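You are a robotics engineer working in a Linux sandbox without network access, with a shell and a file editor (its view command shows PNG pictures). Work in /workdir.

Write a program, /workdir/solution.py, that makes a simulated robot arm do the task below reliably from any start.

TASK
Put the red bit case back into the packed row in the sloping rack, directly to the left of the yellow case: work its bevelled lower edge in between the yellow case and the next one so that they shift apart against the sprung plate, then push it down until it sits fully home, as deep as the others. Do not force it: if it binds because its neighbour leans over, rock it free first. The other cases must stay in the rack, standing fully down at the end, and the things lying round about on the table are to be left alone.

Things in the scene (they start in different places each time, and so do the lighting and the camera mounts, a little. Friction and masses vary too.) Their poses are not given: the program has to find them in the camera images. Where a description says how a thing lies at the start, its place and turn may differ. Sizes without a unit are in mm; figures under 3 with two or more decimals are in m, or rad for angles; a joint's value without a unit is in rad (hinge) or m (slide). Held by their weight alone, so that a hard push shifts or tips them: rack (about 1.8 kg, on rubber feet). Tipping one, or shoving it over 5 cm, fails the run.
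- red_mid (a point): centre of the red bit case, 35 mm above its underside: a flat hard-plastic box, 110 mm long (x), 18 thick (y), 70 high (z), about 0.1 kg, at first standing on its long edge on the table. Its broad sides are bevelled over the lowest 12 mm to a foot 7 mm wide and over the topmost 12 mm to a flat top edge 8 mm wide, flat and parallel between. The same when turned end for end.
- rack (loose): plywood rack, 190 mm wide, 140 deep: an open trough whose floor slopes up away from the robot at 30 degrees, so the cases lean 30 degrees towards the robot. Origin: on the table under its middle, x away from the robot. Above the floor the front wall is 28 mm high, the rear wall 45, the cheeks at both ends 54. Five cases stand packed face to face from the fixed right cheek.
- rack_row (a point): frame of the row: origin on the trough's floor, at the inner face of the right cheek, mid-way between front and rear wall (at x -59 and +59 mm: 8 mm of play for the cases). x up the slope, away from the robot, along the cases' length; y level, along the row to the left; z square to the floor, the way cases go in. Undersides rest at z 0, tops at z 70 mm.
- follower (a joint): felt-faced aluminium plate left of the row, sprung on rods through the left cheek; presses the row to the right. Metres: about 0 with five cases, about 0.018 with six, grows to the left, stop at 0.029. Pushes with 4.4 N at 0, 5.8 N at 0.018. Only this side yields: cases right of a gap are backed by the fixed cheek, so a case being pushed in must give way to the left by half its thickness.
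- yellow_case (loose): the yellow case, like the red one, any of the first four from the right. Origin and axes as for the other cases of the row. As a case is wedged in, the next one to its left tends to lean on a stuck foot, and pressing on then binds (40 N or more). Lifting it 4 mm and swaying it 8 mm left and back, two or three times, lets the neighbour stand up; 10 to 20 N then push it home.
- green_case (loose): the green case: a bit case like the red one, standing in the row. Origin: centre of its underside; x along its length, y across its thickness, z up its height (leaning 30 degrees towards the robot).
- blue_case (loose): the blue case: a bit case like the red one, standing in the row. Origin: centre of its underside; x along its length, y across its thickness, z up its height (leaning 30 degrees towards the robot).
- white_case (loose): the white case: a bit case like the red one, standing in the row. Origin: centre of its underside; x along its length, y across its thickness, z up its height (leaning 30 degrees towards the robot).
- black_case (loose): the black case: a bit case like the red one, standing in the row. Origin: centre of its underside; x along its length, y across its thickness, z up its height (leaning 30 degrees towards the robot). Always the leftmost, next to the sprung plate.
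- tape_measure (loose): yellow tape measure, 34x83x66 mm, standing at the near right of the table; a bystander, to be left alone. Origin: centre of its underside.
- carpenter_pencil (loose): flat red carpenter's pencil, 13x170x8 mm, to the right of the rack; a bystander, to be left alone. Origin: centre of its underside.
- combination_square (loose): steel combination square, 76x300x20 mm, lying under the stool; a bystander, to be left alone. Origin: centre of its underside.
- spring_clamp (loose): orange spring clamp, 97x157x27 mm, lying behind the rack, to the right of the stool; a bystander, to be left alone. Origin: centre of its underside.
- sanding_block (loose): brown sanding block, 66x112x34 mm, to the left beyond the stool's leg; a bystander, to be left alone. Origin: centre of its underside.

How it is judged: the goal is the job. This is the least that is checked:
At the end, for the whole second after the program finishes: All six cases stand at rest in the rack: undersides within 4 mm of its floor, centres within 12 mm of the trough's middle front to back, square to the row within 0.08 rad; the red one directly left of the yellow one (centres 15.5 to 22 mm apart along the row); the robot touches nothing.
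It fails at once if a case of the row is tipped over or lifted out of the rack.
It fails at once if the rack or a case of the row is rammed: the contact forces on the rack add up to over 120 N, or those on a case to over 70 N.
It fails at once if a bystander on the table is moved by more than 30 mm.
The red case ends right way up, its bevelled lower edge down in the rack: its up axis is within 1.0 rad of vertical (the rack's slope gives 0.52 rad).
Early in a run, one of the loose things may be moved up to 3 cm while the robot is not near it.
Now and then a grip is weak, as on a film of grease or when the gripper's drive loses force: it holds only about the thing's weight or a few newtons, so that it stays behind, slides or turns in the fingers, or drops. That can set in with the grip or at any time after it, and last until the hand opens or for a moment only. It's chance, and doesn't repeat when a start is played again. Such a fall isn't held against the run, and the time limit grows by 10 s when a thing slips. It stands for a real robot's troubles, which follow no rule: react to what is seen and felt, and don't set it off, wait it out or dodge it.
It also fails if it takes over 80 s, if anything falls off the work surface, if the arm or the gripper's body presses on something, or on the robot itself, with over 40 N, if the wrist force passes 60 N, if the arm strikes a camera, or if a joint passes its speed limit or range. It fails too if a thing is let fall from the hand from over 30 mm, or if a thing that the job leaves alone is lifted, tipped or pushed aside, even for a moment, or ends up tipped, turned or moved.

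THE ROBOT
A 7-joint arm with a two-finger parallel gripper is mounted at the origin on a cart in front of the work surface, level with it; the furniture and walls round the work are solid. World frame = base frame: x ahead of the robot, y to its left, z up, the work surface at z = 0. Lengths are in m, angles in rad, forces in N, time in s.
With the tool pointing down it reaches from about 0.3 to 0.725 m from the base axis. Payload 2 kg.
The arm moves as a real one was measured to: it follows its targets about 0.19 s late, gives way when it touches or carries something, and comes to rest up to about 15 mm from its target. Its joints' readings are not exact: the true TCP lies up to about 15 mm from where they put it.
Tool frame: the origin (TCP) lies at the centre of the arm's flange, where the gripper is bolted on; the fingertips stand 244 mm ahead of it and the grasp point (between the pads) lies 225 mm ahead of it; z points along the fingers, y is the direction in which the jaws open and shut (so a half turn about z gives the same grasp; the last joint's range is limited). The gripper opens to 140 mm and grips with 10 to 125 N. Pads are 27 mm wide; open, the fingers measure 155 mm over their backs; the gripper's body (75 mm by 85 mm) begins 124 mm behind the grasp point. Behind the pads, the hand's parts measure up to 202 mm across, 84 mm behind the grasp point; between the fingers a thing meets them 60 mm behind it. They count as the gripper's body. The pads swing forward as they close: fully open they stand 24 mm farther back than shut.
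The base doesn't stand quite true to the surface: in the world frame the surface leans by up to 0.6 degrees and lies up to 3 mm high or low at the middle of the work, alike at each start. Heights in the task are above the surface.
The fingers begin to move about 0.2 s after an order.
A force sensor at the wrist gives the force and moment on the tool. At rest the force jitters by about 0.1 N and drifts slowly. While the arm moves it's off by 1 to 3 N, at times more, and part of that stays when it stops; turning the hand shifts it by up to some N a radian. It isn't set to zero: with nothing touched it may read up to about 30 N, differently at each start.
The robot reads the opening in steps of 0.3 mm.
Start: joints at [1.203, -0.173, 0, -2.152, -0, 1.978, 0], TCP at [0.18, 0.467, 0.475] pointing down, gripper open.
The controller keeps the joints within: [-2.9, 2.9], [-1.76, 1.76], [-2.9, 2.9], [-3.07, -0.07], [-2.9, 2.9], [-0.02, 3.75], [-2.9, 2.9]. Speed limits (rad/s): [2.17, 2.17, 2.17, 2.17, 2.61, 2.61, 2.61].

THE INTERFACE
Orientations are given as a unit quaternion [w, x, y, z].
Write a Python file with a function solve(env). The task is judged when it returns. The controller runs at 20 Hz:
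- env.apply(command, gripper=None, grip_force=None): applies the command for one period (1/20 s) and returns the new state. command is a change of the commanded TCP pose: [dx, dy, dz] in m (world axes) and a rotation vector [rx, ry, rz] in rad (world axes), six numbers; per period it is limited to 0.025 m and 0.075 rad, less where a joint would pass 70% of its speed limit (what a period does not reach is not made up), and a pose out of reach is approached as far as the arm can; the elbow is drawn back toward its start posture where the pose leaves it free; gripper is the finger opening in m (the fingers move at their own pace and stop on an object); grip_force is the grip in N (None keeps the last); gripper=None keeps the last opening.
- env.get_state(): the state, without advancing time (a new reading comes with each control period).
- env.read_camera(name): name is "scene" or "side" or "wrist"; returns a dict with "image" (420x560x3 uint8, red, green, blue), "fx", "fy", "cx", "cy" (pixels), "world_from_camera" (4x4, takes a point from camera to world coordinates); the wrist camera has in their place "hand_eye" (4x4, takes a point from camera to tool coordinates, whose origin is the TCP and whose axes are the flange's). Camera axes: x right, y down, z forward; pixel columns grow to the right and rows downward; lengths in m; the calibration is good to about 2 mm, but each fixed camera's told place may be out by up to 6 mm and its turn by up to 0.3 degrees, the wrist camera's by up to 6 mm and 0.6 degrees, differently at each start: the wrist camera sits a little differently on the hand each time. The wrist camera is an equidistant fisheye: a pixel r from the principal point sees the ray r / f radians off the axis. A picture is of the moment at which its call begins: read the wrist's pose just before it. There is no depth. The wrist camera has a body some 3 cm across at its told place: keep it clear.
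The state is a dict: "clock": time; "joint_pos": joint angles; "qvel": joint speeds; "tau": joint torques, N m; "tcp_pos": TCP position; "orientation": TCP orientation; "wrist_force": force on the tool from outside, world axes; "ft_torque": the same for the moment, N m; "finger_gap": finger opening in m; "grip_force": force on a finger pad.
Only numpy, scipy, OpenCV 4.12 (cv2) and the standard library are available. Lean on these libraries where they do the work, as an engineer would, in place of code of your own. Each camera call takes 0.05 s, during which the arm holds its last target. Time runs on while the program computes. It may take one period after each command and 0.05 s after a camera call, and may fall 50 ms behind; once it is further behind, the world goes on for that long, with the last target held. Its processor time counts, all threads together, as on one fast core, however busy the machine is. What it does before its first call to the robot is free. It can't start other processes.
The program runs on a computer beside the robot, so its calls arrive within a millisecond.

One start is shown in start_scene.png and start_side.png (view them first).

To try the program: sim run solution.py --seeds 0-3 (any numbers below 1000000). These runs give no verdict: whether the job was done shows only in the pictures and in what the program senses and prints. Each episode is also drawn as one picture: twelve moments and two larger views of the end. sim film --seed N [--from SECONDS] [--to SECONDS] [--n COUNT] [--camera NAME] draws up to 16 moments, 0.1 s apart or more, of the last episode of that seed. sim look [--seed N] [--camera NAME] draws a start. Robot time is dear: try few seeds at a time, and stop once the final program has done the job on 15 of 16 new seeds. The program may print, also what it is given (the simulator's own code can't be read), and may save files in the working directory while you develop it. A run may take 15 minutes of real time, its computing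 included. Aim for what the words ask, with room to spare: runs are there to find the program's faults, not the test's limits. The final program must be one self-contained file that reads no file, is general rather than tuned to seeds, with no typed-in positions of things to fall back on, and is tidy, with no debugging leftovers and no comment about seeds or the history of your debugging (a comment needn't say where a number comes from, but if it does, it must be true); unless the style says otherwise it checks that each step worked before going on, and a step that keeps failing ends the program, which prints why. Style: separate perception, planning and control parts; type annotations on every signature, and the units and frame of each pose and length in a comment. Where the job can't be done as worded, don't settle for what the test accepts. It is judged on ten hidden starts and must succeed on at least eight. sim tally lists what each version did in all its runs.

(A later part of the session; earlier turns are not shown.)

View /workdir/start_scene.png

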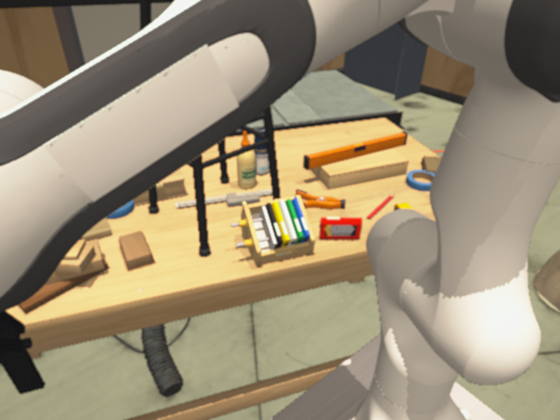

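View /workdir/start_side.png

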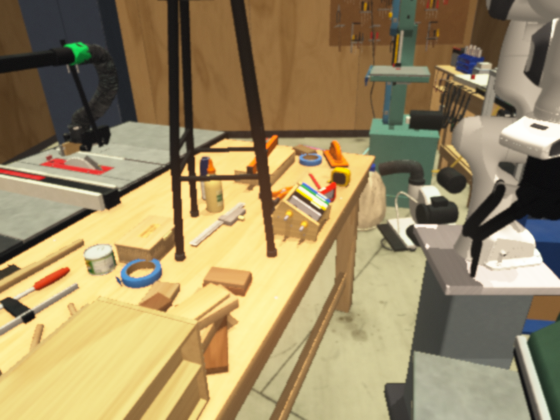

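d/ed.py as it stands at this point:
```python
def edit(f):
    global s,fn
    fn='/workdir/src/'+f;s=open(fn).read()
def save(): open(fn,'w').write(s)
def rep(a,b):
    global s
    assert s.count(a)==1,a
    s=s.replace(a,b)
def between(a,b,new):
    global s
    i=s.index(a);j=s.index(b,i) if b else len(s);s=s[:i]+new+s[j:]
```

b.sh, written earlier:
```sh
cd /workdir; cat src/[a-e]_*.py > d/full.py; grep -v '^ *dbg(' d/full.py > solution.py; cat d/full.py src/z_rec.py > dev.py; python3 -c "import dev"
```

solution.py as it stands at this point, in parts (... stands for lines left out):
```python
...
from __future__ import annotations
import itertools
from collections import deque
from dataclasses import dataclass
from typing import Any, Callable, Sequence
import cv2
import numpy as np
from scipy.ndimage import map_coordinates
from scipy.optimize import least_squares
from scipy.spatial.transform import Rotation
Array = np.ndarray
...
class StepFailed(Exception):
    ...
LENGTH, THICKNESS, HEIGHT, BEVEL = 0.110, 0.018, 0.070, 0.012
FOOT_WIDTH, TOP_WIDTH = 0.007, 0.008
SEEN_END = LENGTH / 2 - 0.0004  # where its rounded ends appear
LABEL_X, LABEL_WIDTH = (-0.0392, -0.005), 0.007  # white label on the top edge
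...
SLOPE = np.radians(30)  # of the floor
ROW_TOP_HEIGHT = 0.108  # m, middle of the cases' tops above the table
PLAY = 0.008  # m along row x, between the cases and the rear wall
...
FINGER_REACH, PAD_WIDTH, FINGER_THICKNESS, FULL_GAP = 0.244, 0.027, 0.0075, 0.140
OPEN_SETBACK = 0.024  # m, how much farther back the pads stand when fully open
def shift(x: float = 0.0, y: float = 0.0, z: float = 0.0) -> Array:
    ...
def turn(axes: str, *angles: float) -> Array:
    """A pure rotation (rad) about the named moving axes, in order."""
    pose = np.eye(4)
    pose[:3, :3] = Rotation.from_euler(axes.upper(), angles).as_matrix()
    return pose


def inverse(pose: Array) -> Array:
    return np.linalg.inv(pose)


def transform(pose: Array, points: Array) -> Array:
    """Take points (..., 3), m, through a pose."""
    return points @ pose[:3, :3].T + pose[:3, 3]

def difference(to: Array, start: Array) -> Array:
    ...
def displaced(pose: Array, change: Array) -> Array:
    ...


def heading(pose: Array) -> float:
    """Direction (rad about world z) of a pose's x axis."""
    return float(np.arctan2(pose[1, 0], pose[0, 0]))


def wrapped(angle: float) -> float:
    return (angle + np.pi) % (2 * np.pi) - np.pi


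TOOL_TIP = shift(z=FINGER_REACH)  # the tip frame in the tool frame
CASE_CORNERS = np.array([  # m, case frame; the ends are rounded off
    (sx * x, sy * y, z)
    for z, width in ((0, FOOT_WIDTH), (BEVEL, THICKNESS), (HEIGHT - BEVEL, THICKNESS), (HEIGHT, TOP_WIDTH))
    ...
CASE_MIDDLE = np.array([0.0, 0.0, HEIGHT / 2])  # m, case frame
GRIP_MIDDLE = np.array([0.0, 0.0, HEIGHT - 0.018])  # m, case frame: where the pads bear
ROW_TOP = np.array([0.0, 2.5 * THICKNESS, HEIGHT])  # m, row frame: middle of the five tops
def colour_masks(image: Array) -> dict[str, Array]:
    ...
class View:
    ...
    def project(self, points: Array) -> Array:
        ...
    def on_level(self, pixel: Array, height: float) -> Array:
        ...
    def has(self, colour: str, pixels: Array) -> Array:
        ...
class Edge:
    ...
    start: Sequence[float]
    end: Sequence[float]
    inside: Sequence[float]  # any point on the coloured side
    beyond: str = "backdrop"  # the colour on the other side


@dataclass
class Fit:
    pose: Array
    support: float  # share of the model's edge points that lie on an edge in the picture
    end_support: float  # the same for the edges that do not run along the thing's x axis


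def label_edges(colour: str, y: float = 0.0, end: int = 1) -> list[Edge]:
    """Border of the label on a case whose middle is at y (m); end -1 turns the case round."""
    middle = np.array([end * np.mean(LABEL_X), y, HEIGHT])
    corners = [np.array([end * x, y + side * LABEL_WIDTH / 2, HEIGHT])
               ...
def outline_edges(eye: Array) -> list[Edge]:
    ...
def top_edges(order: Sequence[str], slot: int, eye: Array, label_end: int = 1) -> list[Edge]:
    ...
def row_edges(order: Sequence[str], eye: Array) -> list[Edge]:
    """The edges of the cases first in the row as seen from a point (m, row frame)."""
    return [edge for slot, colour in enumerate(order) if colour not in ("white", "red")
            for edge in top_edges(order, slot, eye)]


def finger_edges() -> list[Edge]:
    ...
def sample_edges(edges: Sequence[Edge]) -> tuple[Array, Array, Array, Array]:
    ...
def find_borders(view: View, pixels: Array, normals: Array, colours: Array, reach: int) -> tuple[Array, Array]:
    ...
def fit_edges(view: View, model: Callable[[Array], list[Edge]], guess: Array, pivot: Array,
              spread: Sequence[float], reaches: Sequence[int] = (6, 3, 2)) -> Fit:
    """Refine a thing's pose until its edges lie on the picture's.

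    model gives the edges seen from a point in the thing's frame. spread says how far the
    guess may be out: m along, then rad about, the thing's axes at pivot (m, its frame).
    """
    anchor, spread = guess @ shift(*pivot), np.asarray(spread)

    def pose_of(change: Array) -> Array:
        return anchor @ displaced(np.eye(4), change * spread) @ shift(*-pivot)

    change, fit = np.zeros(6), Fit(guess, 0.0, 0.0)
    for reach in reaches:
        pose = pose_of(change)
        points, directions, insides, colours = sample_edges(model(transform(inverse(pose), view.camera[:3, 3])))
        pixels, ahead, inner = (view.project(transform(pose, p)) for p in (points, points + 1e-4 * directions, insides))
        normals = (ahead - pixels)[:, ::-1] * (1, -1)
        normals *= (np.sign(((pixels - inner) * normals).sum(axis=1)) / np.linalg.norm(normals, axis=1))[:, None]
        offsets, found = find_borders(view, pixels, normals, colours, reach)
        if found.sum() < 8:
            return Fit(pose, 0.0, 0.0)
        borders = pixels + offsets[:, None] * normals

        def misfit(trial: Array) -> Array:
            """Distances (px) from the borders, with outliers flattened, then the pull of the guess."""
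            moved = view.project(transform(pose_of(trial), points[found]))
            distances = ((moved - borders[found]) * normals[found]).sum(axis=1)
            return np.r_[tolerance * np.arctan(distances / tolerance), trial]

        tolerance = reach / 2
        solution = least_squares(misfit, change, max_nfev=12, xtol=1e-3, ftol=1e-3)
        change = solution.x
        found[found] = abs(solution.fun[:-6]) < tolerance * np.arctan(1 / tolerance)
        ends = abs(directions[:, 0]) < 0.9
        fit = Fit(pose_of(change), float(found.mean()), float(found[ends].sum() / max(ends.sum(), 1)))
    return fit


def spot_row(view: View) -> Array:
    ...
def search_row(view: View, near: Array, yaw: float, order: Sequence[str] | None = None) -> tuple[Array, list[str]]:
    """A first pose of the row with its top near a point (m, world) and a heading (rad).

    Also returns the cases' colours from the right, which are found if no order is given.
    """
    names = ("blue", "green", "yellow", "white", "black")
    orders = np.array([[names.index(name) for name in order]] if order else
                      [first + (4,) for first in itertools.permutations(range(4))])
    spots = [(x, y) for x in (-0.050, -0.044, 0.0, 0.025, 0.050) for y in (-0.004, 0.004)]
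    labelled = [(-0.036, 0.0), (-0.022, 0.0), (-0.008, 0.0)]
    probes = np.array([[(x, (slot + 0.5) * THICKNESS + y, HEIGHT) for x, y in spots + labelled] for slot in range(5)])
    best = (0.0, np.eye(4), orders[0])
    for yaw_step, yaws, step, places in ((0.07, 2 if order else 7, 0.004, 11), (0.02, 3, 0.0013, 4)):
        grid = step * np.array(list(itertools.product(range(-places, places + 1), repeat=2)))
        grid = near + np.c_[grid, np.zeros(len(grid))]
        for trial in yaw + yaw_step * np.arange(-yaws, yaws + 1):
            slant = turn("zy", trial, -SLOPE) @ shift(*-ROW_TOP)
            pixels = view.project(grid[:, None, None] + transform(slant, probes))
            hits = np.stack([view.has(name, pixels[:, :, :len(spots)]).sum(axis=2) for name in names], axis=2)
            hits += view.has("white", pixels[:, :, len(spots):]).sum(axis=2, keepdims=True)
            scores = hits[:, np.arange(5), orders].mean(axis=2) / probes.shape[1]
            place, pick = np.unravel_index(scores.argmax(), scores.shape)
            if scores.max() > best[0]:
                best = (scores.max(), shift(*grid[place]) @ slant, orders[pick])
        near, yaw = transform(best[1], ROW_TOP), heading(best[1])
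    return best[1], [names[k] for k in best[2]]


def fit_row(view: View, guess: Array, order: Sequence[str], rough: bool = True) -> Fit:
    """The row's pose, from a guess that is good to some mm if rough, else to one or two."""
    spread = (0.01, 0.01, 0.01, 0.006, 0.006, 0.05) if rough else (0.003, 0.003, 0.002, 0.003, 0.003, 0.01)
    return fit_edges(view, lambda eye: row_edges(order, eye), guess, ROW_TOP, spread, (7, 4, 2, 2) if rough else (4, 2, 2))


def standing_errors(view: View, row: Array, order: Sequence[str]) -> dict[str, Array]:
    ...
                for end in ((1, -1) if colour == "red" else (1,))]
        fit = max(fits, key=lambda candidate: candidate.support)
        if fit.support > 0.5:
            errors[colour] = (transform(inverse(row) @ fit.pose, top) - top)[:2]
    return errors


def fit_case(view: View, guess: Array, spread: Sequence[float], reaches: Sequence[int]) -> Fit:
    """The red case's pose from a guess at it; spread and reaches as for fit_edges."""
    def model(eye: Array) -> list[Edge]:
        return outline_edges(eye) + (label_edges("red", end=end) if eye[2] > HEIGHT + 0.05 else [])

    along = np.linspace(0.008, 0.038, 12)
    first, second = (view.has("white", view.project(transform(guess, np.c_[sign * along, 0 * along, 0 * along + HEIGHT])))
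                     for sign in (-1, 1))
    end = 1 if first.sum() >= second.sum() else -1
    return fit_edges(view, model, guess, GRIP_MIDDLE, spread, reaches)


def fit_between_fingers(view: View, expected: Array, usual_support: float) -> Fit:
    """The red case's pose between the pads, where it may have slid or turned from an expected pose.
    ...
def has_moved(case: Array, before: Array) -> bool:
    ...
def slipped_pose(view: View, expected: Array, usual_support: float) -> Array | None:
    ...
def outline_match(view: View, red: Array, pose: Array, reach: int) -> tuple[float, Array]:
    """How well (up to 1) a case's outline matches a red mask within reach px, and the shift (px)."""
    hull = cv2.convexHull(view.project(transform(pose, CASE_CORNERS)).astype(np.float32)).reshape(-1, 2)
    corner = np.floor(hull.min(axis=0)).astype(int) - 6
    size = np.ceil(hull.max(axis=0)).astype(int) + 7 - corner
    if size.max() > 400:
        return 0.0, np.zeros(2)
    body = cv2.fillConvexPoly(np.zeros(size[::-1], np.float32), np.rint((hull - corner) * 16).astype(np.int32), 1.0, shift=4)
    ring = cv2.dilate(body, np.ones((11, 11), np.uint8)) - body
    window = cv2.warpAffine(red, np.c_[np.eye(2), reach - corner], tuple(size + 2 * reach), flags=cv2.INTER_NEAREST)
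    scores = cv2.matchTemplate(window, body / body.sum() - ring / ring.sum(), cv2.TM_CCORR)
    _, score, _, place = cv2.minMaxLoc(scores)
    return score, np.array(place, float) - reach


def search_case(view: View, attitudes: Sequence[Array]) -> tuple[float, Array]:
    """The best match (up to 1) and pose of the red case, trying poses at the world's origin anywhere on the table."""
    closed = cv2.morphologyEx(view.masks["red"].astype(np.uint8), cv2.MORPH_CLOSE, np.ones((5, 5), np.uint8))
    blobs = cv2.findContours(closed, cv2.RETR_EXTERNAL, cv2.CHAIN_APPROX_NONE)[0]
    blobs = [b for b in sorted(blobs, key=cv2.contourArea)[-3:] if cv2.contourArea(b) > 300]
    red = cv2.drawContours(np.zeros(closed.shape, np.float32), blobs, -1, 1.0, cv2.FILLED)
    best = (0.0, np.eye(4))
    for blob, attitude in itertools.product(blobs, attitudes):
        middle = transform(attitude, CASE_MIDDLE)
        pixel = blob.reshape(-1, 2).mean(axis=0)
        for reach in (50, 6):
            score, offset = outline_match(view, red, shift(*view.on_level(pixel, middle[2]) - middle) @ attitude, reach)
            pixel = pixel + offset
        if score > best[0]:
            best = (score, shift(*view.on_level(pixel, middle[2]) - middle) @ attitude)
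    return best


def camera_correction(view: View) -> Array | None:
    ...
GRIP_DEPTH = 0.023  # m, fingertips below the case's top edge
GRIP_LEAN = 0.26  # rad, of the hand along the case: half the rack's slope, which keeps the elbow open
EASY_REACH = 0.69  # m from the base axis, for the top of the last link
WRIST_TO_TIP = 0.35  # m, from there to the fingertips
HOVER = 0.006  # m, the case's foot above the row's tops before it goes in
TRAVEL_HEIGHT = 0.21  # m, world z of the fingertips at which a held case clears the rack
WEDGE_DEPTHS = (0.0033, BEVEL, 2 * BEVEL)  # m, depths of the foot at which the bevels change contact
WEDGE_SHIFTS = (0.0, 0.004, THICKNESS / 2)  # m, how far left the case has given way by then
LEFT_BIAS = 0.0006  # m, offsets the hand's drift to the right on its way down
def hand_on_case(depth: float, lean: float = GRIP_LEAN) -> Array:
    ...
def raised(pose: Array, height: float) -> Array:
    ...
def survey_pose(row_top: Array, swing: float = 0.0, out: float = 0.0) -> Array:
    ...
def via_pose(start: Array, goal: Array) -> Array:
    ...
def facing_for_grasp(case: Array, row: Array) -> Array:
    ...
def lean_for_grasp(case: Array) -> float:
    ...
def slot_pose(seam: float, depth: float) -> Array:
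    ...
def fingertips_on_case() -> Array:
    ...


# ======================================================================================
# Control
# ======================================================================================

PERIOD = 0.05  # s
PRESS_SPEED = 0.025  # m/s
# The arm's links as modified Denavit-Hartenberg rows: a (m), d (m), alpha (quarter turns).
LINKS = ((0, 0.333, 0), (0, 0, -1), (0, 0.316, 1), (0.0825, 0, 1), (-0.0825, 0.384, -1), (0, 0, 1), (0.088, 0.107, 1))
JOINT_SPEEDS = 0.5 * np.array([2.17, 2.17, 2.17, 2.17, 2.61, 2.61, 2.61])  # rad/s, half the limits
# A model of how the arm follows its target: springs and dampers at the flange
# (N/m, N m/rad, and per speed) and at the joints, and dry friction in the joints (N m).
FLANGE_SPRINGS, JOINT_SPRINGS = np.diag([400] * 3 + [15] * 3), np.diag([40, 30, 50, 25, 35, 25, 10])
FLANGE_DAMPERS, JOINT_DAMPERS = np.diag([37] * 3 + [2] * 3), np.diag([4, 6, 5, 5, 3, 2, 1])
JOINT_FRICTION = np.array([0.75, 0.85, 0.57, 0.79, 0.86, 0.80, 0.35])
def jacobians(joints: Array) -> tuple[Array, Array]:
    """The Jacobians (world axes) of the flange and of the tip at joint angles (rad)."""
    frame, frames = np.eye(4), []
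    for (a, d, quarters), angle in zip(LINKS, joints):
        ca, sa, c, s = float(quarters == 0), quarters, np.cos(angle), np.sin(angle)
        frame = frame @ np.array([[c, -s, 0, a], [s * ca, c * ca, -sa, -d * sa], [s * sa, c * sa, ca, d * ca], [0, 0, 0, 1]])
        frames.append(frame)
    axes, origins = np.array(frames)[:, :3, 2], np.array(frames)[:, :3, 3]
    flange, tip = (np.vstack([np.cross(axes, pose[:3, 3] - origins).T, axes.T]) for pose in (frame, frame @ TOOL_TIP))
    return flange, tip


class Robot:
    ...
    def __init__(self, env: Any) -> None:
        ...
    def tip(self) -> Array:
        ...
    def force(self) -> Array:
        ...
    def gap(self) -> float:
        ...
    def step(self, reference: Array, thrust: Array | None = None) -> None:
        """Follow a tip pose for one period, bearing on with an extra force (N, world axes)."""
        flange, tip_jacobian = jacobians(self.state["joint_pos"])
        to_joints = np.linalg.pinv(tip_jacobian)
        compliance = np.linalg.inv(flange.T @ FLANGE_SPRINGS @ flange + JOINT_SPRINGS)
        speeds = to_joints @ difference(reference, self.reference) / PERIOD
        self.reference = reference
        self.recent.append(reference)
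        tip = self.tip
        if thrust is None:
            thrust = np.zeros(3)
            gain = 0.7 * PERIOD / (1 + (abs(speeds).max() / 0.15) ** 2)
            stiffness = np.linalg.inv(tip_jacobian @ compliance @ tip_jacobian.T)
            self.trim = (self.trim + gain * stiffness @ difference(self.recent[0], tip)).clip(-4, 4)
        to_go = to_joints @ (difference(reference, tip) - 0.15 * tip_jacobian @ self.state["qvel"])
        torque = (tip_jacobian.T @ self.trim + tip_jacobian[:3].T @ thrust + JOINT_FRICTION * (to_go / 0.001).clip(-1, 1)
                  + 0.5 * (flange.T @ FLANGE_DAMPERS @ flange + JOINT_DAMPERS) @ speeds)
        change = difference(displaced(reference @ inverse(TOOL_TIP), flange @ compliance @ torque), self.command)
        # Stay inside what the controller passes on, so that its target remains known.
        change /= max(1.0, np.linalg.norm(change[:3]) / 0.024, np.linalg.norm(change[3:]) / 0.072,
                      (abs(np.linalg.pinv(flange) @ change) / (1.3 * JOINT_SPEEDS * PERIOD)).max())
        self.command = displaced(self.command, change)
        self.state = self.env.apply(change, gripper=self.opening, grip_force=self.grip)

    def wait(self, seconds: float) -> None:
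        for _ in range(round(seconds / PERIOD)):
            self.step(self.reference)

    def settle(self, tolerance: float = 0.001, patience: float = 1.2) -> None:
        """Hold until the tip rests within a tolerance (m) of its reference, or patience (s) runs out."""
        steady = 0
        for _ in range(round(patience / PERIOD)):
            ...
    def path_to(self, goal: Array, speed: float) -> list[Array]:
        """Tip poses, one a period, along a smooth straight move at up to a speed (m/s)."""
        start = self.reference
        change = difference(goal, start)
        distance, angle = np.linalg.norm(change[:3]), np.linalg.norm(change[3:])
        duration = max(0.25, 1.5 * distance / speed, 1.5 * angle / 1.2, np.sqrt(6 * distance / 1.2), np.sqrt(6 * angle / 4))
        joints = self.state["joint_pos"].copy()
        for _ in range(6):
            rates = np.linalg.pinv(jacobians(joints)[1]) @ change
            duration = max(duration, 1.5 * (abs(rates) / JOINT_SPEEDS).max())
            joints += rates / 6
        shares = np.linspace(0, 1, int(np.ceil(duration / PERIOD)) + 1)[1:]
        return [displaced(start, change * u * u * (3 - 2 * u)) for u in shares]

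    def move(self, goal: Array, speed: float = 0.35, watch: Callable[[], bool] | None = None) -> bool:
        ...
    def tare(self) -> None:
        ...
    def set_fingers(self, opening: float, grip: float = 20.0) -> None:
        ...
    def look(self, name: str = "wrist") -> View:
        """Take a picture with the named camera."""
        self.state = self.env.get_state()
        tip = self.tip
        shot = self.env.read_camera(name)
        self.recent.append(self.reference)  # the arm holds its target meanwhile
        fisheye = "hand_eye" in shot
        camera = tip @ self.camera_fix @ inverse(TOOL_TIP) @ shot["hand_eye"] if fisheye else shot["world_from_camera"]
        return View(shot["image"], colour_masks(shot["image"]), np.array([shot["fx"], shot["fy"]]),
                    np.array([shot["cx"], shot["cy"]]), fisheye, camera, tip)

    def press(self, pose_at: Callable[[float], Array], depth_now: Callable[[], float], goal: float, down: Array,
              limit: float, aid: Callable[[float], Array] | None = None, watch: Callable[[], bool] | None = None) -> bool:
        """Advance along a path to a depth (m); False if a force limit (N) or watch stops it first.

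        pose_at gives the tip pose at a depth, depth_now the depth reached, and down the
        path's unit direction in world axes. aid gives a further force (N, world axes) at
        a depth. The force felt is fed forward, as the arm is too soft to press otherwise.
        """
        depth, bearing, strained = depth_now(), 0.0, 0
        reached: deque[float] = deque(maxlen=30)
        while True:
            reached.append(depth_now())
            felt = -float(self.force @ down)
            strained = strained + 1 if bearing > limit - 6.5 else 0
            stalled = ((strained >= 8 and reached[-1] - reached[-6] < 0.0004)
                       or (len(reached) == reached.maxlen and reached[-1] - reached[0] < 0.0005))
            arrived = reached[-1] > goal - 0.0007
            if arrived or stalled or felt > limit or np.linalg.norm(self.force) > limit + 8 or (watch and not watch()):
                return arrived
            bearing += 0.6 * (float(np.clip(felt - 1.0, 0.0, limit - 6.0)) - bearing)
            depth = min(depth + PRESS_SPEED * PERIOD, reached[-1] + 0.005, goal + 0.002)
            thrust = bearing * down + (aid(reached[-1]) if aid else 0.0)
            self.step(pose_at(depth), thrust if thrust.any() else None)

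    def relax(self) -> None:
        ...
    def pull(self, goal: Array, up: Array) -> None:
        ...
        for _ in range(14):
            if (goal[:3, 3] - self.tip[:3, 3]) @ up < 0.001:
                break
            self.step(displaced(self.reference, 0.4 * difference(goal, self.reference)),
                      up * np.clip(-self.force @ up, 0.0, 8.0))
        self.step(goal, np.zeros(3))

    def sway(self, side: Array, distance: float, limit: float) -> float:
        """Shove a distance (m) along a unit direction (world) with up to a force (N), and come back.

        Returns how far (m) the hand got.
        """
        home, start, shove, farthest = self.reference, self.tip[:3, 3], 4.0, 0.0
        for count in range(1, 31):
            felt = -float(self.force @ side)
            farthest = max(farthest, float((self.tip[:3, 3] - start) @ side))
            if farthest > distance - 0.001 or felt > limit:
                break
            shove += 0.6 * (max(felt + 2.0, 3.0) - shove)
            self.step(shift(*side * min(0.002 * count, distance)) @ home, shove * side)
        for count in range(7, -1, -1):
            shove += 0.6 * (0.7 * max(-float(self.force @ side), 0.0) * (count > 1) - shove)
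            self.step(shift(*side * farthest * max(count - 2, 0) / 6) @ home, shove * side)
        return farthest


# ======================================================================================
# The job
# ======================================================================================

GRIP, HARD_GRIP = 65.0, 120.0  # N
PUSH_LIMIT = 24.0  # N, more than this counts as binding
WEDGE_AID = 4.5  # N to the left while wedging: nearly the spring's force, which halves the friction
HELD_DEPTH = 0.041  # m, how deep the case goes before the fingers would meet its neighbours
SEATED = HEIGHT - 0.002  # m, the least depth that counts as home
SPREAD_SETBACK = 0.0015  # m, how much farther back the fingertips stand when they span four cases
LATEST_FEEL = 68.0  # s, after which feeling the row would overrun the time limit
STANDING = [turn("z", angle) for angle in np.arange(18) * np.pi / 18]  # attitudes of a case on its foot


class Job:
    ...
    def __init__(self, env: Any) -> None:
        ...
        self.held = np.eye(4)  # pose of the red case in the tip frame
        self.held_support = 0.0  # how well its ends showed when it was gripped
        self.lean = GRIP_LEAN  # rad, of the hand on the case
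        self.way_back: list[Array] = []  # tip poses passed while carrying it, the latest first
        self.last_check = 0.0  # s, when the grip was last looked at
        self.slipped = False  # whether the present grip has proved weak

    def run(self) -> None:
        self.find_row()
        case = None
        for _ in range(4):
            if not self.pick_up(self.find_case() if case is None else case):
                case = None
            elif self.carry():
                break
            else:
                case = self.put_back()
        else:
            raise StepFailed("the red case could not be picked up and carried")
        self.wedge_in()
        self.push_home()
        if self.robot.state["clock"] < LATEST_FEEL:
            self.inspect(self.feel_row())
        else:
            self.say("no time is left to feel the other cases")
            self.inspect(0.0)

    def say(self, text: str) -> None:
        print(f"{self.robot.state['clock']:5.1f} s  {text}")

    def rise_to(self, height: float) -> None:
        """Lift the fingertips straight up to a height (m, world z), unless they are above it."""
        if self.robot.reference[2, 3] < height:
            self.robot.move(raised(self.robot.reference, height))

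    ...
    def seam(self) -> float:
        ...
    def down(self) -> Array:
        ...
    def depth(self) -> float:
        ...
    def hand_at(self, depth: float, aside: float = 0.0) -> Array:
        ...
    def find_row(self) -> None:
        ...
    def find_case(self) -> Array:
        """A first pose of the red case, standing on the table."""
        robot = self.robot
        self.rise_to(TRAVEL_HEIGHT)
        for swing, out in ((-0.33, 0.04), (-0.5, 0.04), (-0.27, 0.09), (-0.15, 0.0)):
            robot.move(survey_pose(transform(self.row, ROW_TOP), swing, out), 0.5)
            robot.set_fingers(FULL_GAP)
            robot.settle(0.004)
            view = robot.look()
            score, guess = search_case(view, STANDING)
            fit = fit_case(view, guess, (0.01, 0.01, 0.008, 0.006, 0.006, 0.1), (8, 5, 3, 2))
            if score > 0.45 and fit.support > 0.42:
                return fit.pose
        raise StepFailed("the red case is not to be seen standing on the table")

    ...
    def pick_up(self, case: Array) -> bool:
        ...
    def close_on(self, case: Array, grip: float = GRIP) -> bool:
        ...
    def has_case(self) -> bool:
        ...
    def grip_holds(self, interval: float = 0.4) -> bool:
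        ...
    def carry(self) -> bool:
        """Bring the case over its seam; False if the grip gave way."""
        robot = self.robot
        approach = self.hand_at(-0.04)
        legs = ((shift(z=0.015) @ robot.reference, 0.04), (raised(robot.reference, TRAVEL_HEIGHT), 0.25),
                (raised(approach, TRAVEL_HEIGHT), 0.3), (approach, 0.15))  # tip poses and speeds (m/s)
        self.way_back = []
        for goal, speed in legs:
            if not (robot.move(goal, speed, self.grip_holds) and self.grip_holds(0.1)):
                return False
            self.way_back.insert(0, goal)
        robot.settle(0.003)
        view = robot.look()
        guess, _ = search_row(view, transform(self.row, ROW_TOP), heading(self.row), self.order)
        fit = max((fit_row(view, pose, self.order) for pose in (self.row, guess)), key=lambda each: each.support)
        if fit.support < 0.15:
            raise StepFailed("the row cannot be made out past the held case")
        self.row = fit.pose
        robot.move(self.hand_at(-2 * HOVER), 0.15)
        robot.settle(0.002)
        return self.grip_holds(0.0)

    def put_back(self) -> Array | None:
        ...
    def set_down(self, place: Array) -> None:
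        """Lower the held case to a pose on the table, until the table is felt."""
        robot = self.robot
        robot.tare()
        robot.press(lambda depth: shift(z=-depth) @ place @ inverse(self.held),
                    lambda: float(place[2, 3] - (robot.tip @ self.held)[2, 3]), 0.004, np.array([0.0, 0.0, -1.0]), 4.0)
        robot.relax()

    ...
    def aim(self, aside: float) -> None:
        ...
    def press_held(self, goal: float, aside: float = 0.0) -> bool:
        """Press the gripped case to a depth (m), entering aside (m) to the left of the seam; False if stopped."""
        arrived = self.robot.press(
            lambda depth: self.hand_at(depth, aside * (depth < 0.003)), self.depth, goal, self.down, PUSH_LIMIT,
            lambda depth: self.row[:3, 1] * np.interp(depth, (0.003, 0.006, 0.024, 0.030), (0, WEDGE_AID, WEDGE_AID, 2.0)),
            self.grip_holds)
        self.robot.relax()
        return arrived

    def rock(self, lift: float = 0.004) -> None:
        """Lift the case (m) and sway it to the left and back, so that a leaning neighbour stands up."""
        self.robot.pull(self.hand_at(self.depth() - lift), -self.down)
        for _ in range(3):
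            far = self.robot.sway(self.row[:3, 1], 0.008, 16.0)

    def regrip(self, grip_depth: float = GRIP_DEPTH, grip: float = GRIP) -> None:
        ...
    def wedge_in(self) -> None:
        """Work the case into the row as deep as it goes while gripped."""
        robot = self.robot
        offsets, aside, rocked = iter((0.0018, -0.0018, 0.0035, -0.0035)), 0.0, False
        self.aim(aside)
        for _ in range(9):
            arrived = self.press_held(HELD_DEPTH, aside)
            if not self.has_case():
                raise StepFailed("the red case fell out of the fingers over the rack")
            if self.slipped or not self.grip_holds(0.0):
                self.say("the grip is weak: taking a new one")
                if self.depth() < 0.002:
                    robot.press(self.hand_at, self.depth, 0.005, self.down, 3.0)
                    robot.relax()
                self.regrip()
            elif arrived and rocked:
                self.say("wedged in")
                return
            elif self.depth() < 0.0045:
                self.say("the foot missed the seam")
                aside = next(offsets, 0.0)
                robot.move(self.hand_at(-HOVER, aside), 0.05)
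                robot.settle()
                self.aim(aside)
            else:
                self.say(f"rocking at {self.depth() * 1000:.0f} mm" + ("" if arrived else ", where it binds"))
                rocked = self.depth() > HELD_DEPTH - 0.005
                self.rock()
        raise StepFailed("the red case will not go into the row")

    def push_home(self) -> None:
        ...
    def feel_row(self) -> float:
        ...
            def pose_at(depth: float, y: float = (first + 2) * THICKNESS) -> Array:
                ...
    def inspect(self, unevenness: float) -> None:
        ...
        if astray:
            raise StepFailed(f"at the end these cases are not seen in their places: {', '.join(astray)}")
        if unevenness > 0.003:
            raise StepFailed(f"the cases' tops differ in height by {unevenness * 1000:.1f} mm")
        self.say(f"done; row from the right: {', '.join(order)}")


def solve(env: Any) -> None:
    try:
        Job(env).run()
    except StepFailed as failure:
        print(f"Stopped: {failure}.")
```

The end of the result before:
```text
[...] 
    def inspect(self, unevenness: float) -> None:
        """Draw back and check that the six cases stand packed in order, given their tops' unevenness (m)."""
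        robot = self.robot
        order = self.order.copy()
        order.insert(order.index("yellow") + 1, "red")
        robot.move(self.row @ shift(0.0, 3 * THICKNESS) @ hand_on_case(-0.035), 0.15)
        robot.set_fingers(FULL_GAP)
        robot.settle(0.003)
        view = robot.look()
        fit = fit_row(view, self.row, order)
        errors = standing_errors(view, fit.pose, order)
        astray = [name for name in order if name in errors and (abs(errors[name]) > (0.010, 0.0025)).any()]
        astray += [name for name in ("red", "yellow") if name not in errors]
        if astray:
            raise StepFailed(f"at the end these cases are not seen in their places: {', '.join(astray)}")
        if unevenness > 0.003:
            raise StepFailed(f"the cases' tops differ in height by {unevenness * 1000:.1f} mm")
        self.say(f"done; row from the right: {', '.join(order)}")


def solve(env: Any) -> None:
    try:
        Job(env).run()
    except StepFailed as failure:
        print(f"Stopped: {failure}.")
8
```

```bash
cd /workdir/d; python3 - <<'E'
from ed import *
edit('a_geom.py')
rep("def inverse(pose: Array) -> Array:\n","def inverse(pose: Array) -> Array:\n    \"\"\"The pose of the parent frame in the thing's own.\"\"\"\n")
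rep("def wrapped(angle: float) -> float:\n","def wrapped(angle: float) -> float:\n    \"\"\"An angle (rad) brought into -pi to pi.\"\"\"\n")
save()
edit('b_per.py')
rep("class Fit:\n    pose: Array\n","class Fit:\n    \"\"\"A thing's model laid on a picture.\"\"\"\n    pose: Array  # of the thing\n")
rep("reaches: Sequence[int] = (6, 3, 2)) -> Fit","reaches: Sequence[int]) -> Fit")
rep("at pivot (m, its frame).\n","at pivot (m, its frame).\n    reaches says how far (px) each pass looks for a border.\n")
rep("The edges of the cases first in the row as seen","The edges of the row's labelled cases, the red one apart, as seen")
rep("    def pose_of(change: Array) -> Array:\n","    def pose_of(change: Array) -> Array:\n        \"\"\"The guess after a change, which is in units of the spread.\"\"\"\n")
rep("    def model(eye: Array) -> list[Edge]:\n","    def model(eye: Array) -> list[Edge]:\n        \"\"\"The outline, and the label if it shows, from a point (m, case frame).\"\"\"\n")
rep('''    along = np.linspace(0.008, 0.038, 12)
    first, second = (view.has("white", view.project(transform(guess, np.c_[sign * along, 0 * along, 0 * along + HEIGHT])))
                     for sign in (-1, 1))
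''','''    probes = np.linspace((LABEL_X[0], 0.0, HEIGHT), (LABEL_X[1], 0.0, HEIGHT), 14)[1:-1]  # m, case frame
    first, second = (view.has("white", view.project(transform(guess, probes * (sign, 1, 1)))) for sign in (1, -1))
''')
rep("    return fit_edges(view, lambda eye: row_edges(order, eye), guess, ROW_TOP, spread, (7, 4, 2, 2) if rough else (4, 2, 2))","    reaches = (7, 4, 2, 2) if rough else (4, 2, 2)\n    return fit_edges(view, lambda eye: row_edges(order, eye), guess, ROW_TOP, spread, reaches)")
rep("    body = cv2.fillConvexPoly(np.zeros(size[::-1], np.float32), np.rint((hull - corner) * 16).astype(np.int32), 1.0, shift=4)","    polygon = np.rint((hull - corner) * 16).astype(np.int32)\n    body = cv2.fillConvexPoly(np.zeros(size[::-1], np.float32), polygon, 1.0, shift=4)")
rep("            score, offset = outline_match(view, red, shift(*view.on_level(pixel, middle[2]) - middle) @ attitude, reach)","            pose = shift(*view.on_level(pixel, middle[2]) - middle) @ attitude\n            score, offset = outline_match(view, red, pose, reach)")
rep("    spots = [(x, y) for","    # Points (m, x and y on a case's top) that show its colour, and ones that show its label.\n    spots = [(x, y) for")
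save()
edit('d_ctl.py')
rep("        depth, bearing, strained = depth_now(), 0.0, 0\n","        depth, bearing, strained = depth_now(), 0.0, 0\n        cap = max(limit - 6.0, 0.0)  # N; the lead of the reference adds the rest\n")
rep("if bearing > limit - 6.5 else 0","if bearing > 0.97 * cap else 0")
rep("0.0, limit - 6.0))","0.0, cap))")
rep('''limit: float) -> float:
        """Shove a distance (m) along a unit direction (world) with up to a force (N), and come back.

        Returns how far (m) the hand got.
        """''','''limit: float) -> None:
        """Shove a distance (m) along a unit direction (world) with up to a force (N), and come back."""''')
rep("        return farthest\n","")
rep("    def wait(self, seconds: float) -> None:\n","    def wait(self, seconds: float) -> None:\n        \"\"\"Hold the reference for a time (s).\"\"\"\n")
rep("        frame = frame @ np.array([[c, -s, 0, a], [s * ca, c * ca, -sa, -d * sa], [s * sa, c * sa, ca, d * ca], [0, 0, 0, 1]])","        frame = frame @ np.array([[c, -s, 0, a], [s * ca, c * ca, -sa, -d * sa],\n                                  [s * sa, c * sa, ca, d * ca], [0, 0, 0, 1]])")
rep("    flange, tip = (np.vstack([np.cross(axes, pose[:3, 3] - origins).T, axes.T]) for pose in (frame, frame @ TOOL_TIP))","    flange, tip = (np.vstack([np.cross(axes, pose[:3, 3] - origins).T, axes.T])\n                   for pose in (frame, frame @ TOOL_TIP))")
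rep("        duration = max(0.25, 1.5 * distance / speed, 1.5 * angle / 1.2, np.sqrt(6 * distance / 1.2), np.sqrt(6 * angle / 4))","        duration = max(0.25, 1.5 * distance / speed, 1.5 * angle / TURN_SPEED,\n                       np.sqrt(6 * distance / ACCELERATION), np.sqrt(6 * angle / TURN_ACCELERATION))")
rep("PRESS_SPEED = 0.025  # m/s\n","PRESS_SPEED, ACCELERATION = 0.025, 1.2  # m/s and m/s^2, of the tip\nTURN_SPEED, TURN_ACCELERATION = 1.2, 4.0  # rad/s and rad/s^2, of the hand\n")
rep("        camera = tip @ self.camera_fix @ inverse(TOOL_TIP) @ shot[\"hand_eye\"] if fisheye else shot[\"world_from_camera\"]","        camera = (tip @ self.camera_fix @ inverse(TOOL_TIP) @ shot[\"hand_eye\"] if fisheye\n                  else shot[\"world_from_camera\"])")
rep("        to_go = to_joints","        # Each joint gets the torque that cancels its friction in the way it still has to go.\n        to_go = to_joints")
rep("(tip_jacobian.T @ self.trim + tip_jacobian[:3].T @ thrust + JOINT_FRICTION * (to_go / 0.001).clip(-1, 1)\n","(tip_jacobian.T @ self.trim + tip_jacobian[:3].T @ thrust\n                  + JOINT_FRICTION * (to_go / 0.001).clip(-1, 1)\n")
save()
edit('e_task.py')
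rep("            far = self.robot.sway(self.row[:3, 1], 0.008, 16.0)\n            dbg('sway %.1f' % (far * 1e3))\n","            self.robot.sway(self.row[:3, 1], 0.008, 16.0)\n")
rep("nearly the spring's force, which halves the friction","nearly the spring's force, so less thrust is needed")
rep('''            lambda depth: self.row[:3, 1] * np.interp(depth, (0.003, 0.006, 0.024, 0.030), (0, WEDGE_AID, WEDGE_AID, 2.0)),
            self.grip_holds)''','''            lambda depth: self.row[:3, 1] * np.interp(depth, AID_DEPTHS, AID_FORCES), self.grip_holds)''')
between("WEDGE_AID =","HELD_DEPTH =",'''# A shove to the left (N) by depth (m): nearly the spring's force while wedging, so that less thrust is needed.
AID_DEPTHS, AID_FORCES = (0.003, 0.006, 0.024, 0.030), (0.0, 4.5, 4.5, 2.0)
''')
rep('''0.3), (approach, 0.15))  # tip poses''','''0.3))  # tip poses''')
rep("            self.way_back.insert(0, goal)\n","            self.way_back.insert(0, goal)\n        robot.move(approach, 0.15)\n")
rep('''        robot.move(self.hand_at(-2 * HOVER), 0.15)
        robot.settle(0.002)
        return self.grip_holds(0.0)
''','''        self.grip_holds(0.0)  # from here on, a weak grip is renewed in the rack
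        robot.move(self.hand_at(-2 * HOVER), 0.15)
        robot.settle(0.002)
        self.grip_holds(0.0)
        return self.has_case()
''')
rep("False if the grip gave way.","False if the grip gave way before that.")
rep("    def run(self) -> None:\n","    def run(self) -> None:\n        \"\"\"Do the whole job; raises StepFailed if a step keeps failing.\"\"\"\n")
rep("    def say(self, text: str) -> None:\n","    def say(self, text: str) -> None:\n        \"\"\"Print a line of progress.\"\"\"\n")
rep("def solve(env: Any) -> None:\n","def solve(env: Any) -> None:\n    \"\"\"Do the job, or print why it had to stop.\"\"\"\n")
rep("        offsets, aside, rocked = iter((0.0018, -0.0018, 0.0035, -0.0035)), 0.0, False\n","        offsets = iter((0.0018, -0.0018, 0.0035, -0.0035))  # m along row y, tried if the foot misses\n        aside, rocked = 0.0, False\n")
rep("        for swing, out in ((-0.33, 0.04), (-0.5, 0.04), (-0.27, 0.09), (-0.15, 0.0)):","        for swing, out in ((-0.33, 0.04), (-0.5, 0.04), (-0.27, 0.09), (-0.15, 0.0)):  # rad and m, from the row")
rep("                    lambda: float(place[2, 3] - (robot.tip @ self.held)[2, 3]), 0.004, np.array([0.0, 0.0, -1.0]), 4.0)","                    lambda: float(place[2, 3] - (robot.tip @ self.held)[2, 3]),\n                    0.004, np.array([0.0, 0.0, -1.0]), 4.0)")
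save()
E
cd ..; sh b.sh; awk 'length>120{print FILENAME": "FNR}' solution.py
mk(){ cat dev.py > f_$1.py; cat >> f_$1.py <<F
FS={'t':None,'on':False,'done':False}
def fault(s,g,f):
    if FS['t'] is None and s['grip_force']>50: FS['t']=s['clock']
    t=-1 if FS['t'] is None else s['clock']-FS['t']
    if not FS['done'] and not FS['on'] and t>=0 and ($2): FS['on']=True; print('FAULT',s['clock'])
    if FS['on'] and g>0.02: FS['on']=False; FS['done']=True
    return ($3,10) if FS['on'] else (g,f)
_h=Job.grip_holds
def gh(self,*a):
    if FS['on']: self.robot.state=dict(self.robot.state,grip_force=66.0)
    return _h(self,*a)
Job.grip_holds=gh
F
}
mk g "t>5 and s['tcp_pos'][2]<0.40" 0.0178; mk h "t>0.1" 0.01805
(sim run f_g.py --seeds 20; sim run f_h.py --seeds 18) | tee d/out.txt
```

```text
solution.py: 688
seed 20: ran (46.92 s, 0.12 s of it while the program computed)
  peaks (forces smoothed over 0.04 s; joint_speed as a share of its limit): {'wrist_N': 21.1, 'joint_speed': 0.43}
  printed:
          [3.0] row [ 498.8 -230.2   48.1  -19.4  -30.    -0.9] 0.90/0.89 [-0.2  0.9  3.6  0.2  0.   0. ]
      3.0 s  row from the right: green, yellow, white, blue, black
          [4.6] case 0.80 [ 497.2 -343.8    4.     6.5    0.1   -0.5] 0.74/0.84
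          [4.6] lean 0.26
          [8.8] case 0.95 [ 493.3 -338.4    5.1 -173.4   -0.1    0.3] 1.00/1.00
          [9.8] case [ 493.6 -338.     4.4 -173.4   -0.1    0.5] 1.00/1.00
          [11.7] close 0.0142 66 [ 494.5 -338.     4.1 -173.4   -0.2    0.6] 0.70/0.73 [  0.1  -0.   48.1  -0.1  15.1 179.9]
          [12.1] held 0.0164 29 [  0.1  -0.   48.1  -0.1  15.1 179.9]
     12.1 s  the grip gave way
          [12.1] held 0.0174 11 [  0.1  -0.   48.1  -0.1  15.1 179.9]
          [12.1] held 0.0174 8 [  0.1  -0.   48.1  -0.1  15.1 179.9]
          [12.1] held 0.0174 8 [  0.1  -0.   48.1  -0.1  15.1 179.9]
     13.0 s  case put down
          [14.0] lean 0.26
          [14.5] case 0.92 [ 493.8 -337.8    5.1 -173.6   -0.1    0.8] 1.00/1.00
          [15.5] case [ 494.1 -337.8    4.6 -173.5   -0.1    1.1] 1.00/1.00
    FAULT 16.6083
          [17.5] close 0.0139 66 [ 495.1 -338.1    4.3 -173.3   -0.1    1. ] 0.72/0.75 [   0.4    0.1   48.2   -0.1   15.  -179.8]
          [23.7] row [ 497.6 -228.    48.9  -19.4  -30.1   -0.9] 0.52/0.55 [ 493.1 -230.4   47.4  -23.4  -30.     0. ]
          [24.7] aim [ 497.1 -227.    48.9  -19.5  -30.1   -0.8] 0.60/0.60 [ 3.6 35.7 80.9  0.1  0.1 -0. ]
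          [25.4] aim [ 497.1 -226.9   48.7  -19.5  -30.1   -0.8] 0.57/0.60 [ 3.7 36.5 76.1 -0.   0.1  0. ]
          [28.9] press True depth 40.4 force [-0.69  0.26 20.19]
     29.1 s  rocking at 41 mm
          [33.1] press True depth 40.9 force [-0.84 -0.73  8.17]
     33.3 s  wedged in
          [38.6] push depth 69.3 force [-2.19  0.57 20.87] [-0.1 45.3  0.7 -0.   0.4 -0. ]
     38.8 s  pushed home, 69.3 mm deep
          [40.6] feel 69.0 [-1.47 -0.16 14.02]
          [42.2] feel 68.9 [-1.96 -0.52 14.22]
          [43.9] feel 68.8 [-2.04  2.12 14.18]
     44.2 s  the tops feel level within 0.3 mm
          [45.5] final [ 496.7 -225.5   48.   -20.   -30.3   -0.3] 0.95/0.85
          [45.5] green [-0.2 -0. ] yellow [-0.3  0.1] red [2.9 0.1] white [-0.  0.] blue [0.3 0. ] black [0.2 0.1]
     45.5 s  done; row from the right: green, yellow, red, white, blue, black
    REC d/r_156291.pkl
seed 20 drawn, picture: /workdir/pics/film_26_20.png
1 run
seed 18: ran (50.17 s, 0.62 s of it while the program computed)
  peaks (forces smoothed over 0.04 s; joint_speed as a share of its limit): {'wrist_N': 23.0, 'joint_speed': 0.44}
  printed:
          [3.0] row [ 492.9 -206.6   48.5  -27.3  -30.     0.2] 0.97/0.94 [-3.8  1.7  5.4 -0.3  0.  -0. ]
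      3.0 s  row from the right: blue, white, green, yellow, black
          [4.6] case 0.73 [ 536.1 -281.     3.3   13.8    0.2   -0.4] 0.66/0.64
          [4.6] lean 0.26
          [8.7] case 0.95 [ 534.  -277.6    4.3 -166.1   -0.     0.5] 0.98/1.00
          [9.7] case [ 534.1 -277.2    4.2 -166.    -0.     0.9] 0.98/1.00
          [12.3] close 0.0139 67 [ 535.6 -276.5    3.9 -165.9   -0.     0.8] 0.67/0.75 [  -0.6    0.    48.4    0.    15.1 -179.9]
    FAULT 12.3583
          [13.0] held 0.0180 0 [ -0.5   0.   54.7  -0.   14.5 180. ]
     13.0 s  the grip gave way
          [13.0] held 0.0180 0 [ -0.6   0.   58.5  -0.1  14.4 179.9]
     14.1 s  case put down
          [15.1] lean 0.26
          [15.7] case 0.90 [ 534.7 -277.3    4.2 -166.3   -0.     0.8] 0.97/1.00
          [16.5] case [ 534.8 -276.8    4.2 -166.2   -0.1    1.1] 1.00/1.00
          [19.1] close 0.0139 67 [ 535.1 -275.8    3.8 -166.2   -0.1    1.3] 0.69/0.75 [ -2.3   0.   49.5   0.1  15.2 179.9]
          [25.5] row [ 493.9 -200.5   48.8  -27.3  -29.9    2.9] 0.45/0.40 [ 498.7 -200.    48.7  -21.   -30.    -0. ]
          [26.6] aim [ 493.7 -200.6   47.6  -27.4  -29.9    2.8] 0.51/0.47 [ 3.7 72.8 81.7  0.1  0.1  0. ]
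          [27.7] aim [ 493.7 -200.6   47.1  -27.4  -29.9    2.7] 0.51/0.47 [ 3.7 72.9 76.4 -0.   0.   0.1]
          [31.6] press False depth 39.9 force [-1.01 -2.28 23.67]
     31.8 s  rocking at 40 mm, where it binds
          [35.6] press True depth 40.8 force [ 0.17 -2.25  7.81]
     35.8 s  wedged in
          [41.4] push depth 72.2 force [-1.68  1.39 20.42] [ 0.7 82.4 -2.2 -0.   0.3  0. ]
     41.6 s  pushed home, 72.2 mm deep
          [43.8] feel 68.3 [-0.69 -0.12 13.22]
          [45.5] feel 69.3 [-1.55  0.06 14.06]
          [47.1] feel 70.2 [-2.32  0.13 14.12]
     47.4 s  the tops feel level within 3.3 mm
          [48.7] final [ 492.7 -200.8   45.2  -27.4  -30.     2.1] 0.93/0.81
          [48.7] blue [0. 0.] white [ 0.4 -0.1] green [-0.2  0.1] yellow [-0.2  0.1] red [ 4.3 -0. ] black [ 0.9 -0.1]
    Stopped: the cases' tops differ in height by 3.3 mm.
    REC d/r_077724.pkl
seed 18 drawn, picture: /workdir/pics/film_27_18.png
1 run
```

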